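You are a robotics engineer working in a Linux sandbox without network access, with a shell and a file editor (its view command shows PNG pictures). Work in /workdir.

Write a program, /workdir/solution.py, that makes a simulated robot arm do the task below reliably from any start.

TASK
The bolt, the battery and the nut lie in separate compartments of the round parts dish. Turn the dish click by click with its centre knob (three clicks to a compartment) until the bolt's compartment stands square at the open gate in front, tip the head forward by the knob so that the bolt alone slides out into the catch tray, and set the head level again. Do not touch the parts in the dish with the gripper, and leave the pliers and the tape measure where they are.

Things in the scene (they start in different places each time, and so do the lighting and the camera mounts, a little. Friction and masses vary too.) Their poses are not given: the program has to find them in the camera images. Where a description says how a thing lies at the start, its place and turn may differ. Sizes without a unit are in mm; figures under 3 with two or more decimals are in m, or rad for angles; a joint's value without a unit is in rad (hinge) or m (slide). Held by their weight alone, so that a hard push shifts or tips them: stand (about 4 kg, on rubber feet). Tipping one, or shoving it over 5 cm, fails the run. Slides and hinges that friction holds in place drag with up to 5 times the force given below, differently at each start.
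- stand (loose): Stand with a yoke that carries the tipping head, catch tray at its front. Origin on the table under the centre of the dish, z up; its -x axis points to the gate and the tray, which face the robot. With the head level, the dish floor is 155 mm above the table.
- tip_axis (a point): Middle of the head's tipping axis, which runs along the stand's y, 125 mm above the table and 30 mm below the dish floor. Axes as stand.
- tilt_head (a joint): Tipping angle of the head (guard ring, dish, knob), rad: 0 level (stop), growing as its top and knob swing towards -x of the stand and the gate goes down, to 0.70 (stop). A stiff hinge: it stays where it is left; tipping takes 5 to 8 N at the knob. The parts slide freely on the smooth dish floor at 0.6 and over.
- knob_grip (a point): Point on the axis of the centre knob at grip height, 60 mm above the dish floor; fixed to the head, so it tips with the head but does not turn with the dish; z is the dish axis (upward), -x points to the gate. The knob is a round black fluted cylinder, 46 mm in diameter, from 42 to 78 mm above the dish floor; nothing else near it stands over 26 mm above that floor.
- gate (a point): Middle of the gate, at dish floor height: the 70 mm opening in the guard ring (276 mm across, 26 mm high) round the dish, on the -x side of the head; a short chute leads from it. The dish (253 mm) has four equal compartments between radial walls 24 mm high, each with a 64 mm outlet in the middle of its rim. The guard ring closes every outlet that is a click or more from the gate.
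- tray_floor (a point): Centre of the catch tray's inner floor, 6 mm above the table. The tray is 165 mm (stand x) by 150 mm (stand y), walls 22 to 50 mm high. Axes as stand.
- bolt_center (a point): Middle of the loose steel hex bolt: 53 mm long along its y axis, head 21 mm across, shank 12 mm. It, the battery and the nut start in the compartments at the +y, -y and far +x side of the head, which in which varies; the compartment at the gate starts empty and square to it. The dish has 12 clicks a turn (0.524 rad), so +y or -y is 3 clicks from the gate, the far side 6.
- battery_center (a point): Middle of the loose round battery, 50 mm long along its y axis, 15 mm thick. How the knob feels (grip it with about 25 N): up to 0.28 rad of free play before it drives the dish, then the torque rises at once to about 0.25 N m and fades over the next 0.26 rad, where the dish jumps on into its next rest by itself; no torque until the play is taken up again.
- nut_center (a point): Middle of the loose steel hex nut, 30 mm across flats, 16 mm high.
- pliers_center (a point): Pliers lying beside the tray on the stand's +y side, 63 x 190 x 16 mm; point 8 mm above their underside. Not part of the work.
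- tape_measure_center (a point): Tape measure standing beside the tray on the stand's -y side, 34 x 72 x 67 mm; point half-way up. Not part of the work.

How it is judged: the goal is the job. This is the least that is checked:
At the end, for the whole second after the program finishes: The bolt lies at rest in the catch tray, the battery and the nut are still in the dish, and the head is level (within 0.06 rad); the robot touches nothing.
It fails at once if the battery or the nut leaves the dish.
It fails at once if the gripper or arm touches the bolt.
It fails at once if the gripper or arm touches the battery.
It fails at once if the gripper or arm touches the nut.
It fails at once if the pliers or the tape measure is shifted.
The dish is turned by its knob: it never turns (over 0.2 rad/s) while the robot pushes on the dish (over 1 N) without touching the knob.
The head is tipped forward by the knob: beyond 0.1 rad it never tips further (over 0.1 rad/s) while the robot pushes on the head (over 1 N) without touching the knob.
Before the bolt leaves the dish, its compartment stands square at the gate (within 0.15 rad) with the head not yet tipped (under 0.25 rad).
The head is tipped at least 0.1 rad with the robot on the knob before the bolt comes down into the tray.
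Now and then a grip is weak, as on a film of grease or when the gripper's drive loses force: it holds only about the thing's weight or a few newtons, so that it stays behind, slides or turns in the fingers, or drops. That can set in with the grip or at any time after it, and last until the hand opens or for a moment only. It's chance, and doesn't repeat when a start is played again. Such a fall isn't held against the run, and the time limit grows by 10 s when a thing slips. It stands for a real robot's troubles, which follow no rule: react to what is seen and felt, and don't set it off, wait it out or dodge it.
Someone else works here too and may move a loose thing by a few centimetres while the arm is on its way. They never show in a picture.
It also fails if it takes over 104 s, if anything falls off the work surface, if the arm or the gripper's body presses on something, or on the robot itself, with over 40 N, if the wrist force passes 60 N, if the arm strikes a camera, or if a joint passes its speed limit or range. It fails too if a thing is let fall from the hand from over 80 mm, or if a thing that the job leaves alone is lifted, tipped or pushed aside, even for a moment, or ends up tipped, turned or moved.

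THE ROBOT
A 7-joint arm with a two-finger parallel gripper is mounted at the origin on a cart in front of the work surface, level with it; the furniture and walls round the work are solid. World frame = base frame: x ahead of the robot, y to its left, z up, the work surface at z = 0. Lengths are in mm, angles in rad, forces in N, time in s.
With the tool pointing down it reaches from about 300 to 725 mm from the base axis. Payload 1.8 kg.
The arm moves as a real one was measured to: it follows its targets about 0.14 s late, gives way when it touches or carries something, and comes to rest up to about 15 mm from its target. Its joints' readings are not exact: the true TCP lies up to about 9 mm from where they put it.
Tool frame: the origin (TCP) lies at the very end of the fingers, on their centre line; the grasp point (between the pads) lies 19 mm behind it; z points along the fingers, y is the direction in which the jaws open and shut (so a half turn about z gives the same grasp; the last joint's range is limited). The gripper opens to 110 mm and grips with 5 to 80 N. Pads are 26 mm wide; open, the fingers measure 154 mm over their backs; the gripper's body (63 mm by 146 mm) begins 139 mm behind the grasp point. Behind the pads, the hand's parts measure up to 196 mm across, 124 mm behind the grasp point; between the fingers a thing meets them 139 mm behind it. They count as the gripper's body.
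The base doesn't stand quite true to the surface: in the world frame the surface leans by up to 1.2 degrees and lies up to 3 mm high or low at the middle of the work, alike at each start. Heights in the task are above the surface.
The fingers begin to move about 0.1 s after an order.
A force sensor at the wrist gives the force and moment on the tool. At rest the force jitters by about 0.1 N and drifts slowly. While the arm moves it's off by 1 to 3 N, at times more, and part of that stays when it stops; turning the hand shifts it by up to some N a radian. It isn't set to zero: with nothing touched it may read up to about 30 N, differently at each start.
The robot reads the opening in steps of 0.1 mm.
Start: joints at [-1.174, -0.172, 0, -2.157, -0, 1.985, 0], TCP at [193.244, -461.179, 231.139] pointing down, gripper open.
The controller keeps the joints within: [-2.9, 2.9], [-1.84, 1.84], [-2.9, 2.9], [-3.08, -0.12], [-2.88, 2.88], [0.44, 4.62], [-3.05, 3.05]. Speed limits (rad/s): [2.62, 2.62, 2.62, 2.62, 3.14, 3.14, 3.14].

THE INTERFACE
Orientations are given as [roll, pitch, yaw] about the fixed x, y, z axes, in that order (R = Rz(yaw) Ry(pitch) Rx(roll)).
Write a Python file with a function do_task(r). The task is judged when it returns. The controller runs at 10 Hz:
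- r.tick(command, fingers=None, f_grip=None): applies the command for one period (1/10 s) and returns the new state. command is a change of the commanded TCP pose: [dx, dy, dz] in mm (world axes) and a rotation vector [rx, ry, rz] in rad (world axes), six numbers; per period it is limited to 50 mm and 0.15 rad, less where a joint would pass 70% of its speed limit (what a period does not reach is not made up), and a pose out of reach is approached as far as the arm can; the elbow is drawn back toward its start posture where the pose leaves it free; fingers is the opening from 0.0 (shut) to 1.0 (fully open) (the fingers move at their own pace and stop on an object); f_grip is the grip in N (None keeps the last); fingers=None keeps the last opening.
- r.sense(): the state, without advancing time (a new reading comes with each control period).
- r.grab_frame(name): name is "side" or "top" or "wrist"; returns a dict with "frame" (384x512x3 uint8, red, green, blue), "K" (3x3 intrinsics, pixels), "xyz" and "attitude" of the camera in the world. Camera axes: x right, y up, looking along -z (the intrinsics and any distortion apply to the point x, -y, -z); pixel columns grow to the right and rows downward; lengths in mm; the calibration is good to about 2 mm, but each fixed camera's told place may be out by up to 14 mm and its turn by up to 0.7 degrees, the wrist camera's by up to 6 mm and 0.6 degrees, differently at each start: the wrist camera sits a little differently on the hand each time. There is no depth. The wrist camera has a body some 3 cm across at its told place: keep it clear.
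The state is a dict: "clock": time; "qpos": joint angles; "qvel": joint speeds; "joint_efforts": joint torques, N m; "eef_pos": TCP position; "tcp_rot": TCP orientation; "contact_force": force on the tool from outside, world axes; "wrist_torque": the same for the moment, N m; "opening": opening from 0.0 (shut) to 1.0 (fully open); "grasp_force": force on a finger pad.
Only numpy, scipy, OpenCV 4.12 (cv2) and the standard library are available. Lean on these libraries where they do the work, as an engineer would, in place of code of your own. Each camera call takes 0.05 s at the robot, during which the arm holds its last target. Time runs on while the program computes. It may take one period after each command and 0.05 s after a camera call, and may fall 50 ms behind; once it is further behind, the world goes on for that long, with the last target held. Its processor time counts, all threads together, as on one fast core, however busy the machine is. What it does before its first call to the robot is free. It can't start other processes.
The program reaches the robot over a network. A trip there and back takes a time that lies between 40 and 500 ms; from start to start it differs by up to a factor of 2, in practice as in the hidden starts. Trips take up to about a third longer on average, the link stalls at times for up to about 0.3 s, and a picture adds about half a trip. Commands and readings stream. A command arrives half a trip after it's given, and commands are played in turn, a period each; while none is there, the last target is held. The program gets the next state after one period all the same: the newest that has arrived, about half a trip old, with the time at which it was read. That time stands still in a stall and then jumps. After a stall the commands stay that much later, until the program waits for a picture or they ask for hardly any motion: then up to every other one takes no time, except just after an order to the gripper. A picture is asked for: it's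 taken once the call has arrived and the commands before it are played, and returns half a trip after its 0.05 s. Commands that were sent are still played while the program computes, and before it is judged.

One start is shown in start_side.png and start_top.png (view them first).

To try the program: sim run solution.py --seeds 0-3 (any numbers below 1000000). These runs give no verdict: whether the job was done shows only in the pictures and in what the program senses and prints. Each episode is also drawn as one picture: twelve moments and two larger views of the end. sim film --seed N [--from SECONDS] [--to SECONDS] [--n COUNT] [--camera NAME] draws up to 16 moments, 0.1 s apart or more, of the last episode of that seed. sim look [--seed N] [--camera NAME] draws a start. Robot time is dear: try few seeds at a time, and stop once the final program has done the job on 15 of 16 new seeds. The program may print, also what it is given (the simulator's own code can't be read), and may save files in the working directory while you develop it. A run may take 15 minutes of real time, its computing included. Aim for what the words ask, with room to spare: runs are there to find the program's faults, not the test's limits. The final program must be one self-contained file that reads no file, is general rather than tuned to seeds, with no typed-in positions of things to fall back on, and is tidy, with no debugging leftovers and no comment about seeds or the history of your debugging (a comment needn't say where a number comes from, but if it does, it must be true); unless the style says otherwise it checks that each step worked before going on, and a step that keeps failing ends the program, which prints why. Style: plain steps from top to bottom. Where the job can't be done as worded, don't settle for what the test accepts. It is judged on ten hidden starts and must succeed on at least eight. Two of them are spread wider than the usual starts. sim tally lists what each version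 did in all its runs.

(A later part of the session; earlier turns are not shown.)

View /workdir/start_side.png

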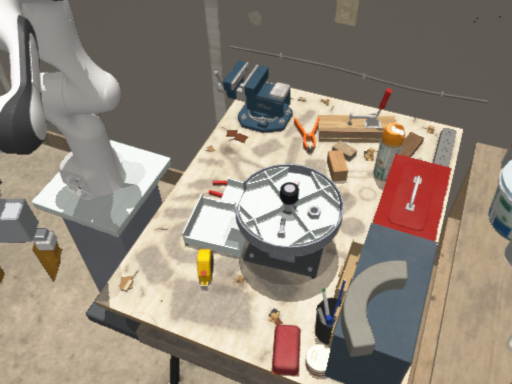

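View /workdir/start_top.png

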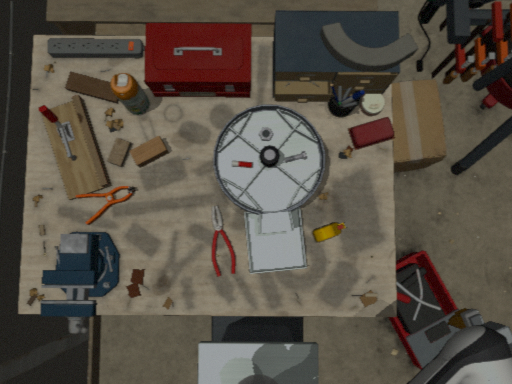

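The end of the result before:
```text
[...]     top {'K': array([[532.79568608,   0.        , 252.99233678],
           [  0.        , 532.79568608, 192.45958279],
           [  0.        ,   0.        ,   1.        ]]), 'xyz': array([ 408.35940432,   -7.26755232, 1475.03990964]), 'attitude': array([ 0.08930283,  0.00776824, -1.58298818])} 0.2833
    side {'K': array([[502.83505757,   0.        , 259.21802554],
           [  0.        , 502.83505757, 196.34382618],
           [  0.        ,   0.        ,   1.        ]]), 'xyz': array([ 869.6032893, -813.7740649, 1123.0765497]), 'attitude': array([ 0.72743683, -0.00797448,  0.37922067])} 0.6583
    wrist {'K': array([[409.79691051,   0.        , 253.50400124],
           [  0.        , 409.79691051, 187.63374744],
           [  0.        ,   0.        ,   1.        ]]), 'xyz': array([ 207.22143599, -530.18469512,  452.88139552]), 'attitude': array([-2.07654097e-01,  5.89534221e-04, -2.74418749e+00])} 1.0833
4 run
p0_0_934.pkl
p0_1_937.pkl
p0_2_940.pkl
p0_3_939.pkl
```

```bash
cd /workdir; cat > v0.py <<'E'
import pickle,glob,cv2,numpy as np
from scipy.spatial.transform import Rotation as Rot
ims=[]
for f in sorted(glob.glob('data/p0_*')):
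    d=pickle.load(open(f,'rb'))
    ims.append(cv2.resize(d['top']['frame'][60:330,120:400,::-1],None,fx=2.6,fy=2.6,interpolation=cv2.INTER_CUBIC))
cv2.imwrite('v.png',np.vstack([np.hstack(ims[:2]),np.hstack(ims[2:4])]))
s=d['s'];R=Rot.from_euler('xyz',s['tcp_rot']).as_matrix();w=d['wrist'];Rc=Rot.from_euler('xyz',w['attitude']).as_matrix()
print(R.T@(w['xyz']-s['eef_pos']));print(R.T@Rc)
E
python3 v0.py
```

View /workdir/v.png

```text
[  69.21940419   13.78739779 -221.57581245]
[[ 5.85232357e-04  9.78438701e-01  2.06536597e-01]
 [ 9.99999651e-01 -6.95836448e-04  4.62877565e-04]
 [ 5.96613016e-04  2.06536254e-01 -9.78438766e-01]]
```

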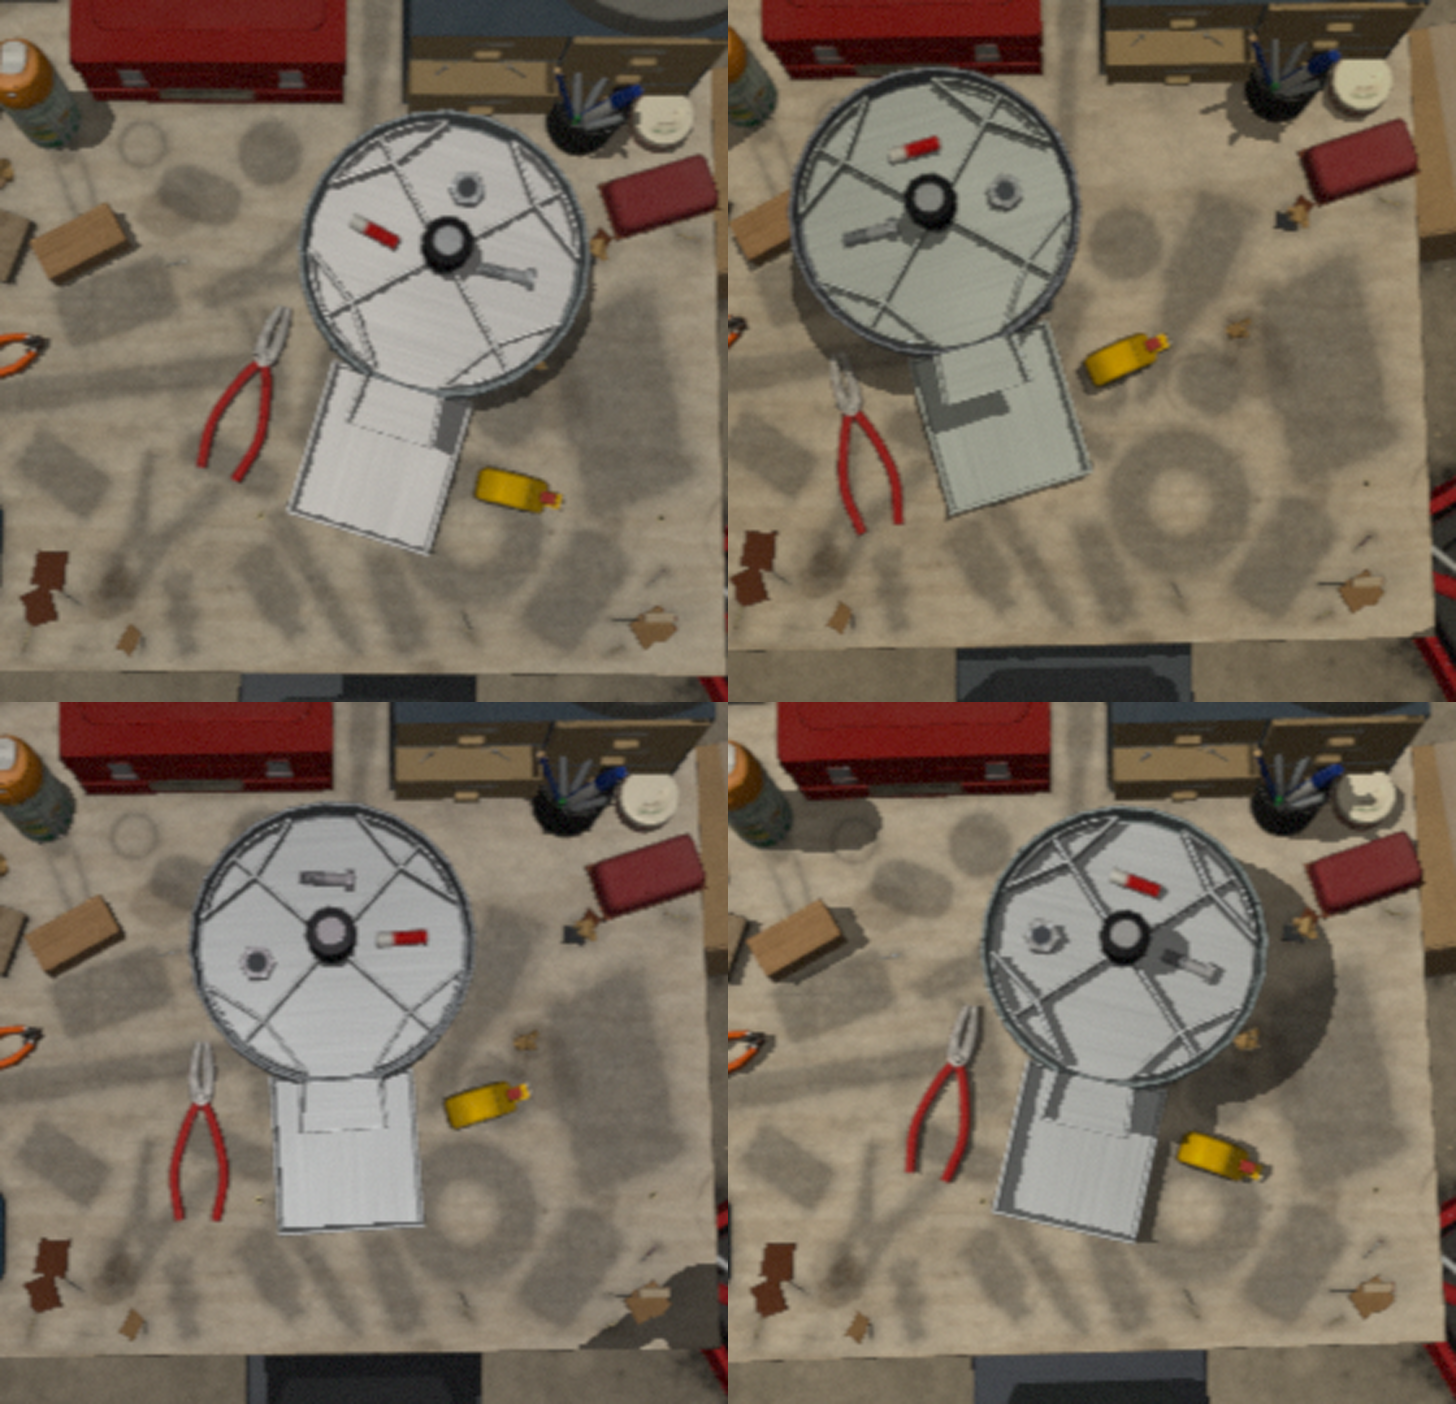

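```bash
cd /workdir; cat > lib0.py <<'E'
import numpy as np, cv2, pickle, os
from scipy.spatial.transform import Rotation as Rot
def project(shot,P):
    Rc=Rot.from_euler('xyz',shot['attitude']).as_matrix()
    c=(np.asarray(P,float)-shot['xyz'])@Rc
    K=shot['K']
    return np.stack([K[0,2]+K[0,0]*c[...,0]/-c[...,2],K[1,2]+K[1,1]*c[...,1]/c[...,2]],-1)
def plan(shot,xs,ys,z):
    X,Y=np.meshgrid(xs,ys,indexing='ij')
    uv=project(shot,np.stack([X,Y,np.full_like(X,z)],-1)).astype(np.float32)
    return cv2.remap(shot['frame'],uv[...,0],uv[...,1],cv2.INTER_LINEAR)
def find_knob(shot):
    xs=np.arange(250,900,2.);ys=np.arange(-450,450,2.)
    g=plan(shot,xs,ys,230).max(2).astype(np.float32)
    a=np.arange(-40,41,2.);rr=np.hypot(*np.meshgrid(a,a))
    t=np.where((rr>13)&(rr<24),0,1).astype(np.float32)
    m=cv2.matchTemplate(g,t,cv2.TM_CCOEFF_NORMED)
    i,j=np.unravel_index(m.argmax(),m.shape)
    b=m.max(); m[max(i-15,0):i+15,max(j-15,0):j+15]=0
    return np.array([xs[i+20],ys[j+20]]),b,m.max()
E
python3 - <<'E'
from lib0 import *
import glob
for f in sorted(glob.glob('data/p0_*')):
    print(find_knob(pickle.load(open(f,'rb'))['top']))
E
cat lib0.py > probe1.py; cat >> probe1.py <<'E'
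def down(yaw): return Rot.from_euler('xyz',[np.pi,0,yaw])
def do_task(r):
    s=r.sense(); log=[]; shots=[]
    cmd=[s['eef_pos'].copy(),Rot.from_euler('xyz',s['tcp_rot'])]
    def step(p,R,**k):
        st=r.tick(np.r_[p-cmd[0],(R*cmd[1].inv()).as_rotvec()],**k); cmd[:]=[p,R]
        log.append((p,R.as_rotvec(),st)); return st
    def move(p,R,v=250,w=1.0):
        p0,R0=cmd; rv=(R*R0.inv()).as_rotvec()
        n=int(max(3,np.ceil(15*max(np.linalg.norm(p-p0)/v,np.linalg.norm(rv)/w))))
        for i in range(1,n+1):
            u=i/n;u=u*u*(3-2*u)
            step(p0+u*(p-p0),Rot.from_rotvec(u*rv)*R0)
        for i in range(8): st=step(p,R)
        print(round(st['clock'],2),(st['eef_pos']-p).round(1),(Rot.from_euler('xyz',st['tcp_rot'])*R.inv()).as_rotvec().round(3),st['contact_force'].round(1),st['wrist_torque'].round(3),st['qpos'].round(2))
    def snap():
        f=r.grab_frame('wrist'); shots.append((f,r.sense()))
    top=r.grab_frame('top'); k,_,_=find_knob(top); print(k)
    move(np.array([260,-420,370.]),cmd[1])
    move(np.r_[k,370],down(0),v=350); snap()
    move(np.r_[k,300],down(0)); snap()
    move(np.r_[k,300],down(1.57)); snap()
    move(np.r_[k,300],down(0)); snap()
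    move(np.r_[k,300],down(-1.57)); snap()
    move(np.r_[k,260],down(-1.57)); snap()
    pickle.dump(dict(top=top,shots=shots,log=log,k=k,side=r.grab_frame('side')),open('/workdir/data/p1_%d_%d.pkl'%tuple(k),'wb'))
E
sim run probe1.py --seeds 0-1; ls data
```

```text
(array([632., -70.]), np.float32(0.74172914), np.float32(0.5680989))
(array([632., 140.]), np.float32(0.7065679), np.float32(0.48651877))
(array([624.,  14.]), np.float32(0.7854847), np.float32(0.49588647))
(array([628., -40.]), np.float32(0.6759728), np.float32(0.50452703))
seed 0: ran (21.28 s)
  peaks (forces smoothed over 0.04 s; joint_speed as a share of its limit): {'wrist_N': 1.81, 'joint_speed': 0.31}
  printed:
    [632. -70.]
    2.06 [-4.4 -1.4 -2.9] [-0.014  0.01   0.016] [ 2.5  4.8 -7.9] [ 0.192 -0.039  0.044] [-1.1  -0.21  0.08 -1.86  0.    1.65  0.13]
    5.06 [-1.  -0.1 -4.9] [ 0.    -0.003 -0.014] [ 1.2  4.  -8. ] [0.095 0.028 0.006] [-0.35  0.29  0.31 -1.25 -0.09  1.53 -0.05]
    6.78 [ 5.8 -3.2 -4.8] [-0.009  0.009 -0.011] [ 1.   3.9 -7.7] [ 0.123  0.005 -0.001] [-0.26  0.28  0.18 -1.43 -0.06  1.7  -0.07]
    10.36 [ 5.6 -3.4 -5.2] [-0.011  0.01  -0.011] [ 1.6  2.4 -7.6] [ 0.044 -0.081 -0.028] [-0.22  0.28  0.13 -1.43 -0.05  1.7  -1.64]
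    13.99 [ 5.2 -5.1 -5.2] [-0.013  0.012  0.018] [ 1.2  4.  -7.5] [ 0.133 -0.013 -0.006] [-0.08  0.28 -0.03 -1.43 -0.01  1.7  -0.13]
    17.6 [ 5.2 -5.1 -4.7] [-0.014  0.011  0.017] [ 2.7  4.2 -8. ] [ 0.22  -0.089  0.043] [-0.04  0.28 -0.09 -1.43  0.01  1.7   1.43]
    19.1 [ 4.9 -1.9 -5.7] [-0.011  0.012  0.018] [ 2.9  4.3 -7.6] [ 0.208 -0.091  0.052] [-0.04  0.27 -0.07 -1.54  0.01  1.8   1.44]
seed 1: ran (21.55 s)
  peaks (forces smoothed over 0.04 s; joint_speed as a share of its limit): {'wrist_N': 1.89, 'joint_speed': 0.31}
  printed:
    [632. 140.]
    2.03 [-4.2 -1.3 -2.6] [-0.014  0.009  0.016] [ 0.8 -4.3 -2.1] [ 0.057 -0.026  0.002] [-1.1  -0.21  0.08 -1.85  0.    1.65  0.13]
    5.73 [ 0.5 -3.  -5.4] [-0.008 -0.004 -0.01 ] [ 0.7 -3.1 -2. ] [ 0.05   0.08  -0.055] [-0.05  0.35  0.36 -1.17 -0.13  1.5   0.29]
    7.38 [ 7.7 -1.1 -3.6] [-0.009  0.003 -0.011] [ 0.7 -3.6 -1.6] [ 0.051  0.071 -0.051] [ 0.05  0.32  0.21 -1.37 -0.08  1.68  0.27]
    10.9 [ 6.8 -1.8 -5.2] [-0.012  0.006 -0.012] [ 0.3 -2.9 -1.8] [-0.052  0.064 -0.011] [ 0.1   0.32  0.15 -1.37 -0.06  1.68 -1.31]
    14.49 [ 6.9 -3.7 -5.2] [-0.016  0.007  0.017] [ 1.1 -3.4 -1.7] [ 0.07   0.06  -0.053] [ 0.25  0.32 -0.04 -1.37 -0.    1.68  0.19]
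    18.03 [ 6.9 -3.7 -4.5] [-0.016  0.006  0.016] [ 0.5 -4.4 -1.9] [ 0.066 -0.058  0.033] [ 0.3   0.32 -0.1  -1.37  0.02  1.68  1.76]
    19.48 [ 6.2  0.  -5.5] [-0.01   0.007  0.016] [ 0.4 -5.  -2.1] [ 0.05  -0.059  0.035] [ 0.29  0.31 -0.08 -1.48  0.02  1.79  1.76]
seed 0 drawn, picture: /workdir/pics/film_6_0.png
seed 1 drawn, picture: /workdir/pics/film_6_1.png
2 run
p0_0_934.pkl
p0_1_937.pkl
p0_2_940.pkl
p0_3_939.pkl
p1_632_-70.pkl
p1_632_140.pkl
```

```bash
cd /workdir; python3 - <<'E'
from lib0 import *
import glob
rows=[]
for f in sorted(glob.glob('data/p1_*')):
    d=pickle.load(open(f,'rb'))
    ims=[s[0]['frame'][...,::-1] for s in d['shots']]
    rows+= [np.hstack(ims[:3]),np.hstack(ims[3:])]
cv2.imwrite('v.png',np.vstack(rows))
E
```

View /workdir/v.png

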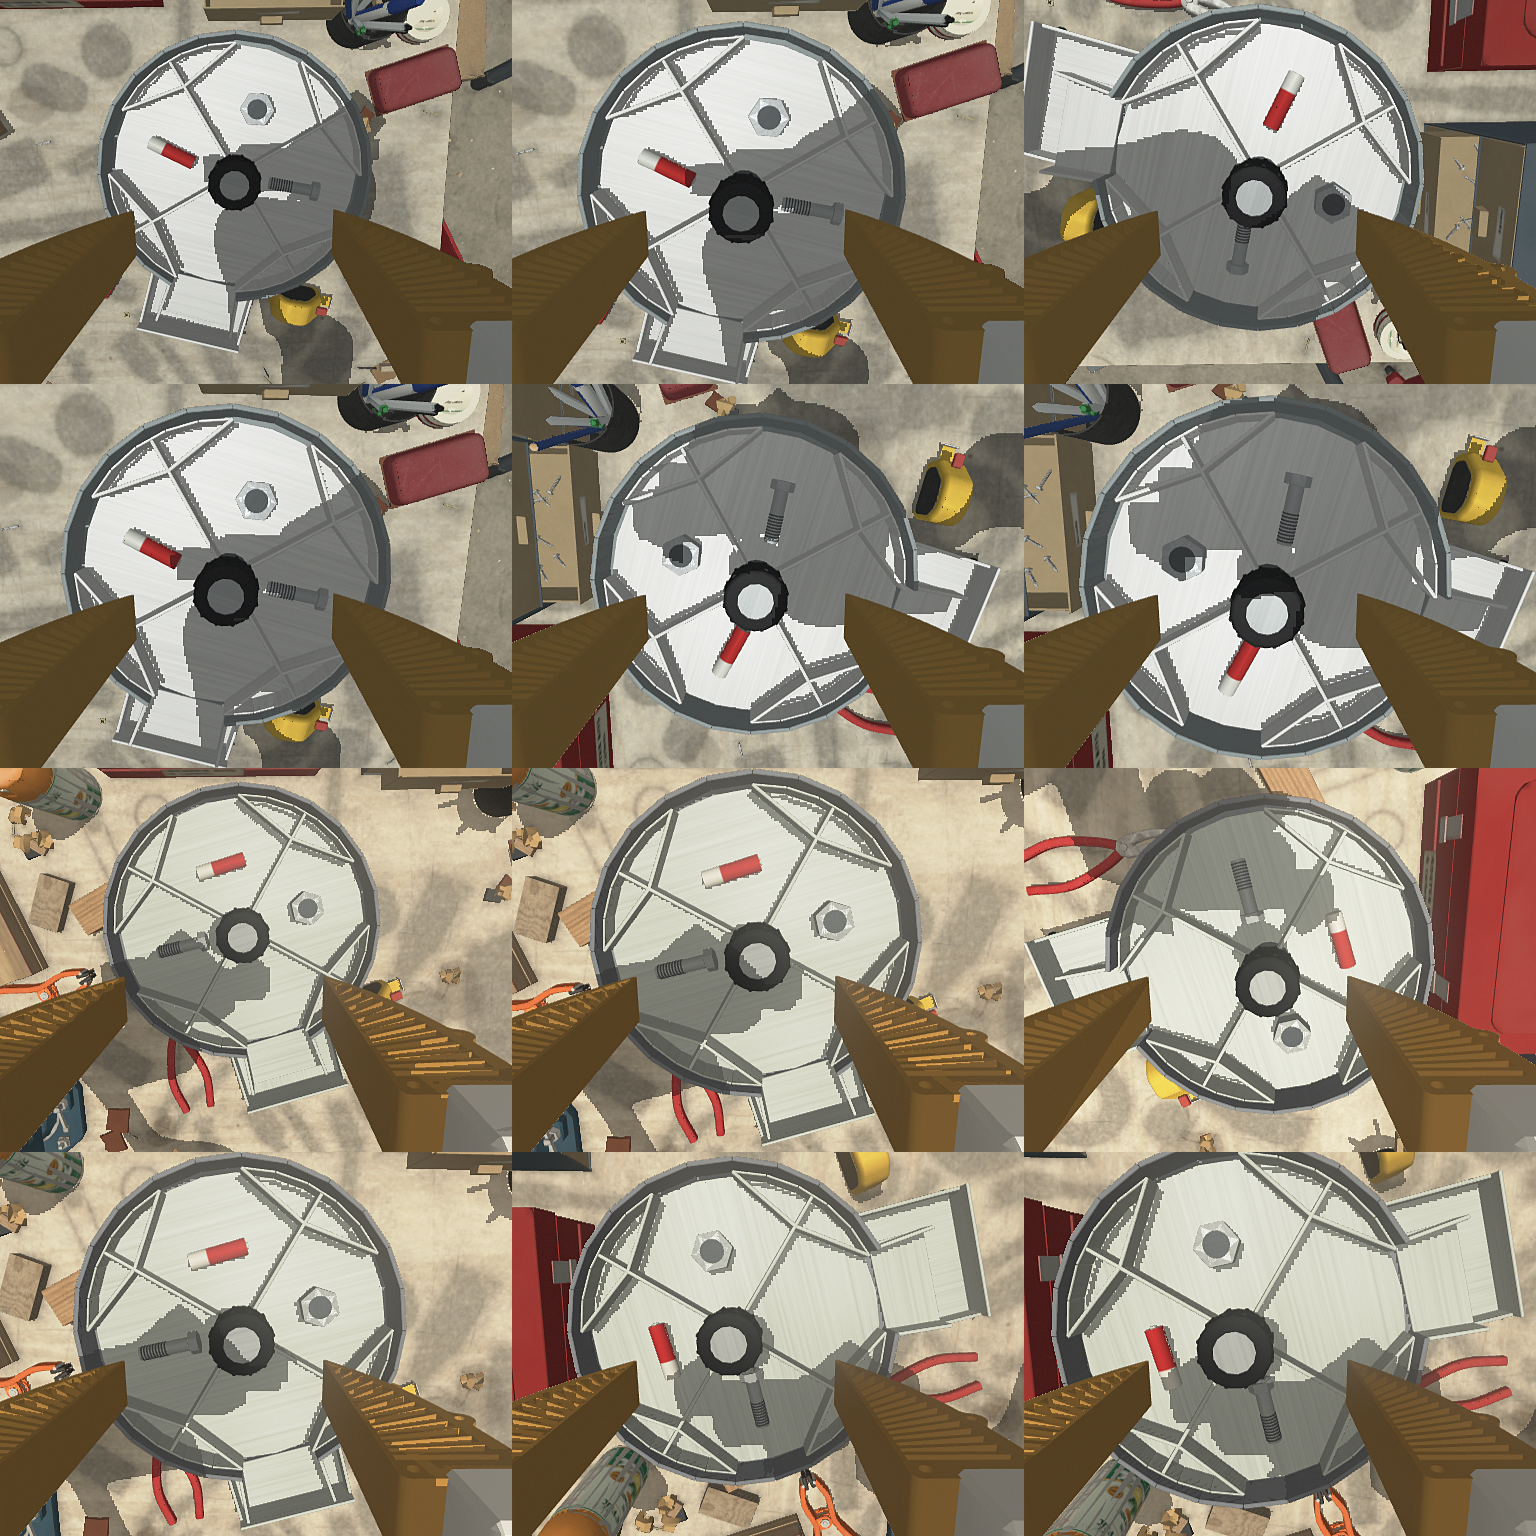

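```bash
cd /workdir; python3 - <<'E'
from lib0 import *
import glob
rows=[]
for f in sorted(glob.glob('data/p1_*')):
    d=pickle.load(open(f,'rb'))
    a=np.arange(-160,160,.42)
    ims=[]
    for i in (1,4):
        sh=d['shots'][i][0]
        im=plan(sh,d['k'][0]-a,d['k'][1]-a,179)[...,::-1].copy()
        ims.append((255*(im/255.)**.7).astype(np.uint8))
    rows.append(np.hstack(ims))
cv2.imwrite('v.png',np.vstack(rows))
E
```

View /workdir/v.png

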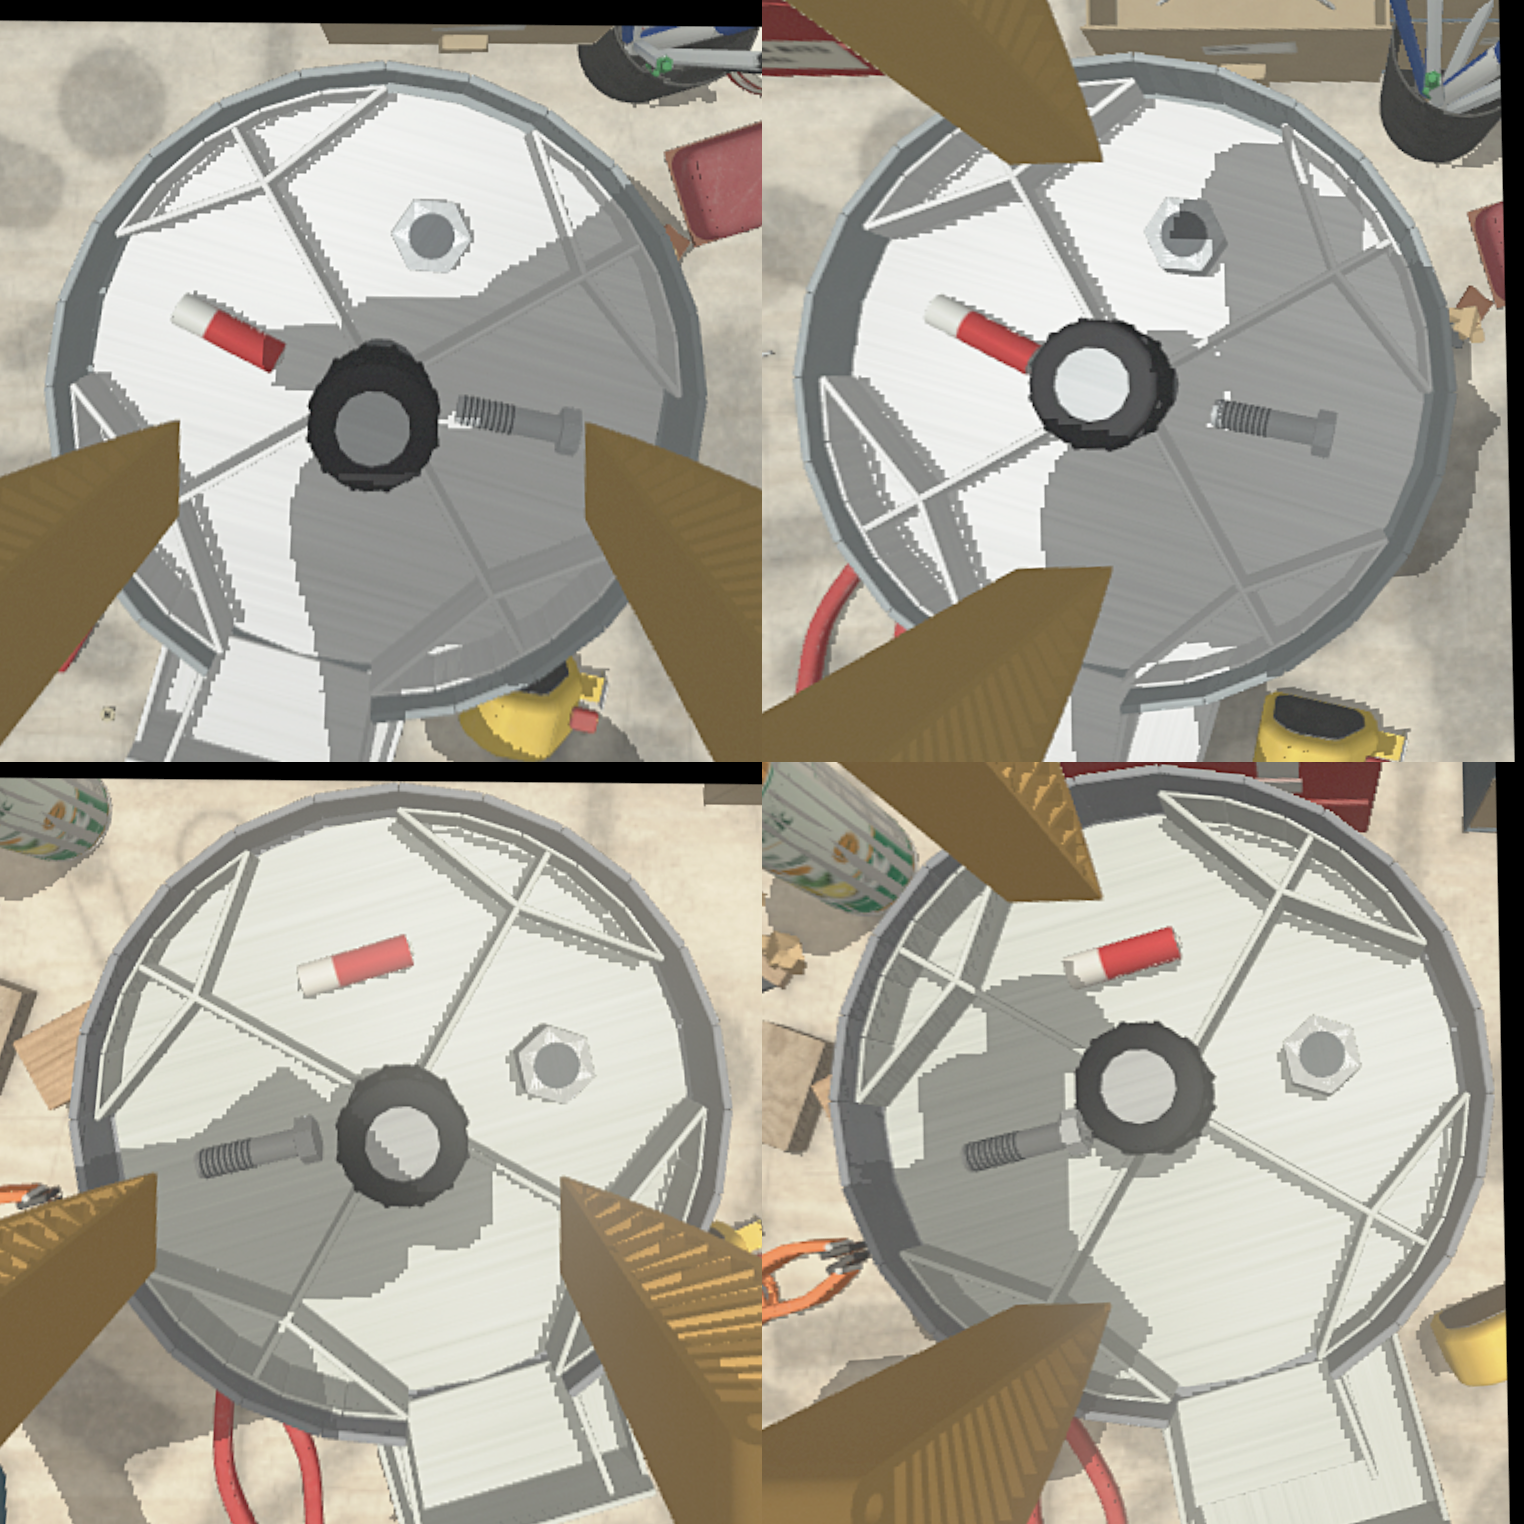

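```bash
cd /workdir; cat > vis.py <<'E'
import numpy as np, cv2
from scipy.optimize import least_squares
from scipy.ndimage import gaussian_filter1d, map_coordinates
from scipy.spatial.transform import Rotation as Rot
FLOOR=155.;CAP_H=79.;RING_H=26.;WALL_H=24.;RING_INNER=134.5;CAP_R=13.
def project(shot,P):
    c=(np.asarray(P,float)-shot['xyz'])@Rot.from_euler('xyz',shot['attitude']).as_matrix()
    K=shot['K']
    return np.stack([K[0,2]-K[0,0]*c[...,0]/c[...,2],K[1,2]+K[1,1]*c[...,1]/c[...,2]],-1)
def sample(shot,centre,x,y,height):
    x,y=np.broadcast_arrays(x,y)
    uv=project(shot,centre+np.stack([x,y,np.full(x.shape,height)],-1)).astype(np.float32)
    return cv2.remap(shot['frame'].astype(np.float32),uv[...,0],uv[...,1],cv2.INTER_LINEAR,borderMode=cv2.BORDER_REPLICATE)
def shade(rgb): return np.log(rgb.mean(-1)+10)
def match_knob(shot,centre,reach,step):
    a=np.arange(-reach-40,reach+40+step,step)
    g=shade(sample(shot,centre,a[:,None],a[None,:],CAP_H))
    b=np.arange(-36,36+step,step);rr=np.hypot(b[:,None],b[None,:])
    t=((rr<CAP_R)|(rr>24)).astype(np.float32)
    m=cv2.matchTemplate(g,t,cv2.TM_CCOEFF_NORMED)
    ij=np.array(np.unravel_index(m.argmax(),m.shape))
    return centre+np.r_[a[ij+len(b)//2],0],m.max()
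def fit_circle(shot,centre,height,radius,band,sign):
    ang=np.linspace(0,2*np.pi,120,endpoint=False);u=np.c_[np.cos(ang),np.sin(ang)]
    rr=np.arange(radius-band,radius+band,.25)
    g=shade(sample(shot,centre,u[:,:1]*rr,u[:,1:]*rr,height))
    d=sign*gaussian_filter1d(g,2,axis=1,order=1)
    pts=u*rr[d.argmax(1)][:,None]
    res=lambda p:np.linalg.norm(pts-p[:2],axis=1)-p[2]
    f=least_squares(res,[0,0,radius],loss='cauchy',f_scale=.7)
    return centre+np.r_[f.x[:2],0],f.x[2],np.mean(abs(f.fun)<1.5)
E
cat > t1.py <<'E'
from vis import *
import glob,pickle,time
np.set_printoptions(precision=1,suppress=True)
for f in sorted(glob.glob('data/p1_*')):
    d=pickle.load(open(f,'rb'))
    for sh,st in d['shots']:
        t=time.time()
        c,sc=match_knob(sh,np.r_[d['k'],FLOOR],70,1.5)
        c2,r,q=fit_circle(sh,c,CAP_H,13,5,-1)
        c3,r3,q3=fit_circle(sh,c2,RING_H,135,7,1)
        c3,r3,q3=fit_circle(sh,c3,RING_H,r3,3,1)
        h=sh['xyz'][2]-FLOOR-RING_H
        print(c2[:2],'%.2f %.2f %.2f'%(sc,r,q),c3[:2],'%.2f %.2f'%(r3,q3),'h %.0f dz %.1f'%(h,h*(1-134.5/r3)),round(time.time()-t,3))
E
python3 t1.py
```

```text
[628.4 -68.9] 0.82 13.15 1.00 [627.8 -67.6] 134.14 0.77 h 405 dz -1.1 0.018
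[627.8 -69.5] 0.79 13.21 1.00 [626.6 -69.2] 135.60 0.75 h 336 dz 2.7 0.009
[633.8 -72. ] 0.76 13.14 1.00 [632.9 -71.2] 134.09 0.77 h 334 dz -1.0 0.008
[627.9 -69.5] 0.80 13.20 1.00 [627.1 -69.3] 135.43 0.72 h 335 dz 2.3 0.008
[630.2 -63.4] 0.73 13.08 1.00 [631.  -62.8] 134.24 0.90 h 337 dz -0.6 0.006
[629.7 -63.3] 0.72 13.14 1.00 [630.5 -62.6] 134.63 0.89 h 296 dz 0.3 0.007
[644.9 130.7] 0.79 13.05 1.00 [644.9 132.1] 133.80 0.93 h 405 dz -2.1 0.008
[644.4 130.4] 0.78 13.11 0.99 [644.5 131.7] 134.35 0.88 h 336 dz -0.4 0.006
[644.4 123.2] 0.73 13.10 1.00 [644.1 124.9] 134.15 0.93 h 334 dz -0.9 0.007
[644.2 130.4] 0.79 13.09 1.00 [644.3 131.8] 134.36 0.85 h 335 dz -0.4 0.006
[651.3 130.7] 0.79 13.14 1.00 [651.4 131.9] 134.51 0.93 h 337 dz 0.0 0.006
[651.2 130.7] 0.79 13.18 1.00 [651.3 132.1] 134.86 0.81 h 296 dz 0.8 0.007
```

```bash
cd /workdir; cat >> vis.py <<'E'
def unit(a): return np.stack([np.cos(a),np.sin(a)],-1)
def wall_scores(shot,centre):
    """ridge response against the angle of a compartment's middle, over a quarter turn"""
    s=np.linspace(.1,.9,12)[:,None]
    fork=99*unit(np.pi/4)
    segs=[(35*unit(np.pi/4),122*unit(np.pi/4)),(fork,125*unit(np.radians(15))),(fork,125*unit(np.radians(75)))]
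    pts=[]
    for a,b in segs:
        n=(b-a)[::-1]*[1,-1]/np.linalg.norm(b-a)
        pts.append((a+s*(b-a))[:,None]+np.array([-3,0,3])[:,None]*n)
    z=np.concatenate(pts)@[1,1j]
    ang=np.radians(np.arange(0,360,.5))
    w=np.exp(1j*ang)[:,None]*z.ravel()
    g=shade(sample(shot,centre,w.real,w.imag,WALL_H)).reshape(len(ang),-1,3)
    ridge=np.clip(g[...,1]-g[...,0],-.08,.08)+np.clip(g[...,1]-g[...,2],-.08,.08)
    return ang[:180],gaussian_filter1d(ridge.mean(1).reshape(4,-1).mean(0),1.5,mode='wrap')
def shifted(g,d):
    return cv2.warpAffine(g,np.float32([[1,0,-d[1]],[0,1,-d[0]]]),g.shape[::-1],borderMode=cv2.BORDER_REPLICATE)
def part_maps(shot,centre):
    a=np.arange(-120,120.1,1.)
    rgb=sample(shot,centre,a[:,None],a[None,:],14.)
    R,G,B=np.moveaxis(rgb,-1,0)
    red=cv2.blur(((R-G>.3*R)&(abs(G-B)<.15*R)&(R>50)).astype(np.float32),(11,11))
    g=cv2.GaussianBlur(shade(rgb),(0,0),.7)
    e=[shifted(g,11.5*u)-shifted(g,7*u) for u in unit(np.arange(16)*np.pi/8)]
    nut=np.sort(e,0)[3]
    b=np.arange(-120,120.1,.5)
    g=shade(sample(shot,centre,b[:,None],b[None,:],12.))
    best=0
    for th in np.arange(12)*np.pi/12:
        k=[cv2.getGaborKernel((31,31),6,th,5.6,1.3,p,cv2.CV_32F) for p in (0,np.pi/2)]
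        e=np.hypot(*[cv2.filter2D(g,-1,(q-q.mean())/abs(q).sum()) for q in k])
        best=np.maximum(best,e)
    th=cv2.erode(best,cv2.getStructuringElement(cv2.MORPH_ELLIPSE,(13,13)))[::2,::2]
    return a,rgb,red,nut,th
E
cat > t2.py <<'E'
from vis import *
import glob,pickle,time
np.set_printoptions(precision=3,suppress=True)
rows=[]
for f in sorted(glob.glob('data/p1_*')):
    d=pickle.load(open(f,'rb'))
    for i,(sh,st) in enumerate(d['shots']):
        c,sc=match_knob(sh,np.r_[d['k'],FLOOR],70,1.5)
        c2,r,q=fit_circle(sh,c,CAP_H,13,5,-1)
        c3,r3,q3=fit_circle(sh,c2,RING_H,135,7,1)
        t=time.time()
        a,s=wall_scores(sh,c3);k=s.argmax();s2=np.roll(s,-k)[16:-16].max()
        print('%.3f %.3f %.3f'%(a[k],s[k],s2),time.time()-t,end=' ')
        t=time.time();ax,rgb,red,nut,th=part_maps(sh,c3);print(time.time()-t)
        yaw=(a[k]+np.pi/4)%(np.pi/2)-np.pi/4
        z=ax[:,None]+1j*ax[None,:]
        for m in (red,nut,th):
            o=[]
            for j in range(4):
                w=z*np.exp(-1j*(yaw+j*np.pi/2))
                mask=(w.real-abs(w.imag)>8)&(abs(w)>32)&(abs(w)<105)
                o.append(m[mask].max())
            print('    ',np.array(o),end='')
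        print()
        if i in(0,1,4): rows.append(np.hstack([rgb[...,::-1]]+[np.repeat(np.clip(m*k,0,255)[...,None],3,2) for m,k in((red,255),(nut,500),(th,4000))]).astype(np.uint8))
cv2.imwrite('v.png',np.vstack(rows))
E
python3 t2.py
```

View /workdir/v.png

```text
0.620 0.011 0.010 0.007826089859008789 0.28051209449768066
     [1.    0.033 0.    0.   ]     [0.578 0.13  0.084 0.653]     [0.058 0.105 0.15  0.054]
1.431 0.009 0.009 0.003674745559692383 0.26102375984191895
     [0. 1. 0. 0.]     [0.637 0.515 0.089 0.142]     [0.059 0.089 0.078 0.185]
1.292 0.010 0.010 0.0036156177520751953 0.2655172348022461
     [0. 1. 0. 0.]     [0.52  0.649 0.02  0.171]     [0.088 0.075 0.05  0.129]
1.431 0.008 0.008 0.00453495979309082 0.27700066566467285
     [0. 1. 0. 0.]     [0.653 0.543 0.054 0.134]     [0.057 0.078 0.082 0.179]
1.134 0.009 0.009 0.003957509994506836 0.2786097526550293
     [0. 1. 0. 0.]     [0.568 0.489 0.167 0.19 ]     [0.074 0.106 0.097 0.149]
0.524 0.009 0.009 0.004292011260986328 0.2839016914367676
     [0.992 0.529 0.    0.   ]     [0.249 0.284 0.011 0.509]     [0.096 0.105 0.085 0.057]
0.271 0.020 0.009 0.004033088684082031 0.2810044288635254
     [1. 0. 0. 0.]     [0.281 0.202 0.059 0.419]     [0.06  0.101 0.055 0.049]
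1.030 0.011 0.011 0.004448413848876953 0.2818608283996582
     [1. 1. 0. 0.]     [0.268 0.127 0.09  0.036]     [0.054 0.066 0.062 0.062]
1.335 0.009 0.008 0.003771066665649414 0.26801323890686035
     [1. 0. 0. 0.]     [0.301 0.082 0.188 0.513]     [0.064 0.12  0.046 0.08 ]
0.515 0.010 0.010 0.0038857460021972656 0.2812354564666748
     [1. 0. 0. 0.]     [0.287 0.147 0.075 0.409]     [0.065 0.137 0.048 0.051]
1.344 0.010 0.010 0.004034996032714844 0.27147388458251953
     [1. 0. 0. 0.]     [0.319 0.123 0.024 0.425]     [0.079 0.105 0.058 0.069]
0.157 0.011 0.010 0.004510402679443359 0.26318883895874023
     [1. 0. 0. 0.]     [0.334 0.151 0.023 0.442]     [0.091 0.103 0.068 0.065]
```

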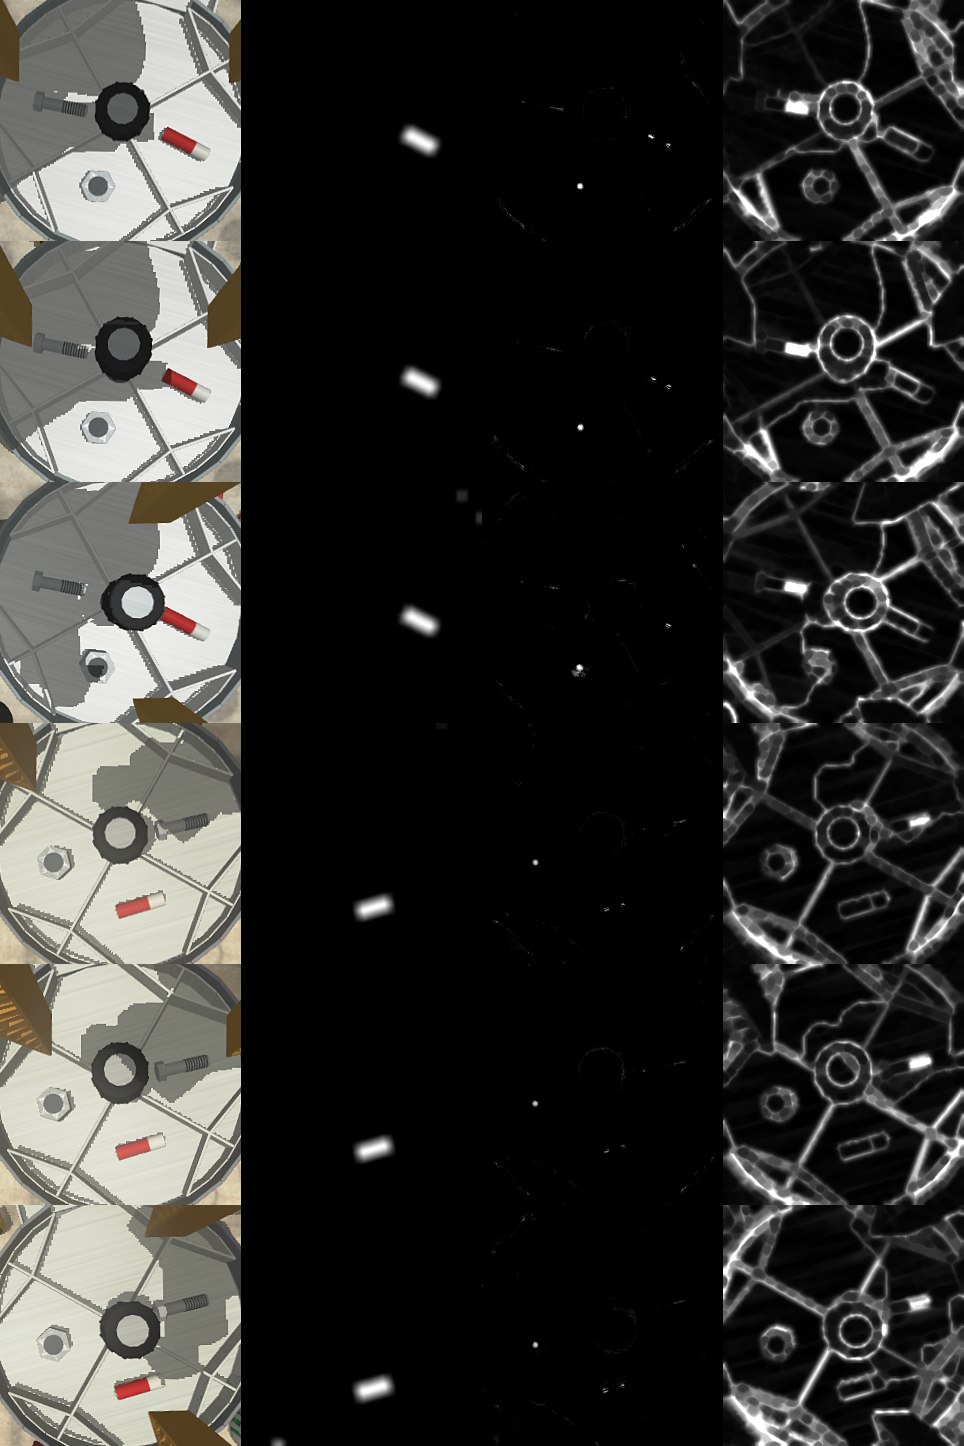

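```bash
cd /workdir; cat > t3.py <<'E'
from vis import *
import glob,pickle,time
np.set_printoptions(precision=3,suppress=True,linewidth=200)
ims=[]
for f,yaw in zip(sorted(glob.glob('data/p1_*')),(1.29,.27)):
    d=pickle.load(open(f,'rb'))
    sh=d['shots'][1][0]
    c,sc=match_knob(sh,np.r_[d['k'],FLOOR],70,1.5)
    c2,r,q=fit_circle(sh,c,CAP_H,13,5,-1)
    c3,r3,q3=fit_circle(sh,c2,RING_H,135,7,1)
    a=np.arange(-140,140,.4)
    w=(a[:,None]+1j*a[None,:])*np.exp(1j*yaw)
    im=sample(sh,c3,w.real,w.imag,24.)[...,::-1].astype(np.uint8).copy()
    fork=99*unit(np.pi/4)
    for p,q in [(35*unit(np.pi/4),122*unit(np.pi/4)),(fork,125*unit(np.radians(15))),(fork,125*unit(np.radians(75)))]:
      for k in range(4):
        for s in np.linspace(.1,.9,12):
            z=((p+s*(q-p))@[1,1j])*1j**k
            cv2.circle(im,(int((z.imag+140)/.4),int((z.real+140)/.4)),1,(0,0,255),-1)
    ims.append(im)
    print(wall_scores(sh,c3)[1][::3])
cv2.imwrite('v.png',np.hstack(ims))
E
python3 t3.py
```

View /workdir/v.png

```text
[-0.001  0.006  0.003  0.001 -0.001  0.     0.001  0.002  0.004  0.004  0.001 -0.001 -0.004 -0.001  0.005 -0.001  0.003  0.001 -0.003 -0.001 -0.003  0.     0.002  0.002  0.004 -0.    -0.003  0.002
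  0.004  0.003  0.001  0.001  0.001  0.001  0.     0.004  0.004  0.003 -0.    -0.002  0.     0.003  0.002  0.005  0.009  0.006  0.001 -0.01  -0.016 -0.01  -0.008 -0.003 -0.001  0.003  0.007  0.009
  0.003 -0.002  0.    -0.002]
[ 0.002  0.002  0.003  0.004  0.004  0.008  0.003  0.004  0.003 -0.003 -0.003 -0.012 -0.009 -0.003  0.002  0.005  0.007  0.004 -0.001  0.002  0.008  0.004  0.004  0.001 -0.002  0.001 -0.     0.003
  0.001 -0.001  0.001  0.001 -0.     0.009  0.008 -0.003 -0.004 -0.003 -0.004  0.009  0.006  0.     0.001 -0.002  0.005 -0.002 -0.003  0.005  0.003 -0.002  0.005  0.001 -0.001  0.003  0.006 -0.003
 -0.004  0.003  0.003  0.004]
```

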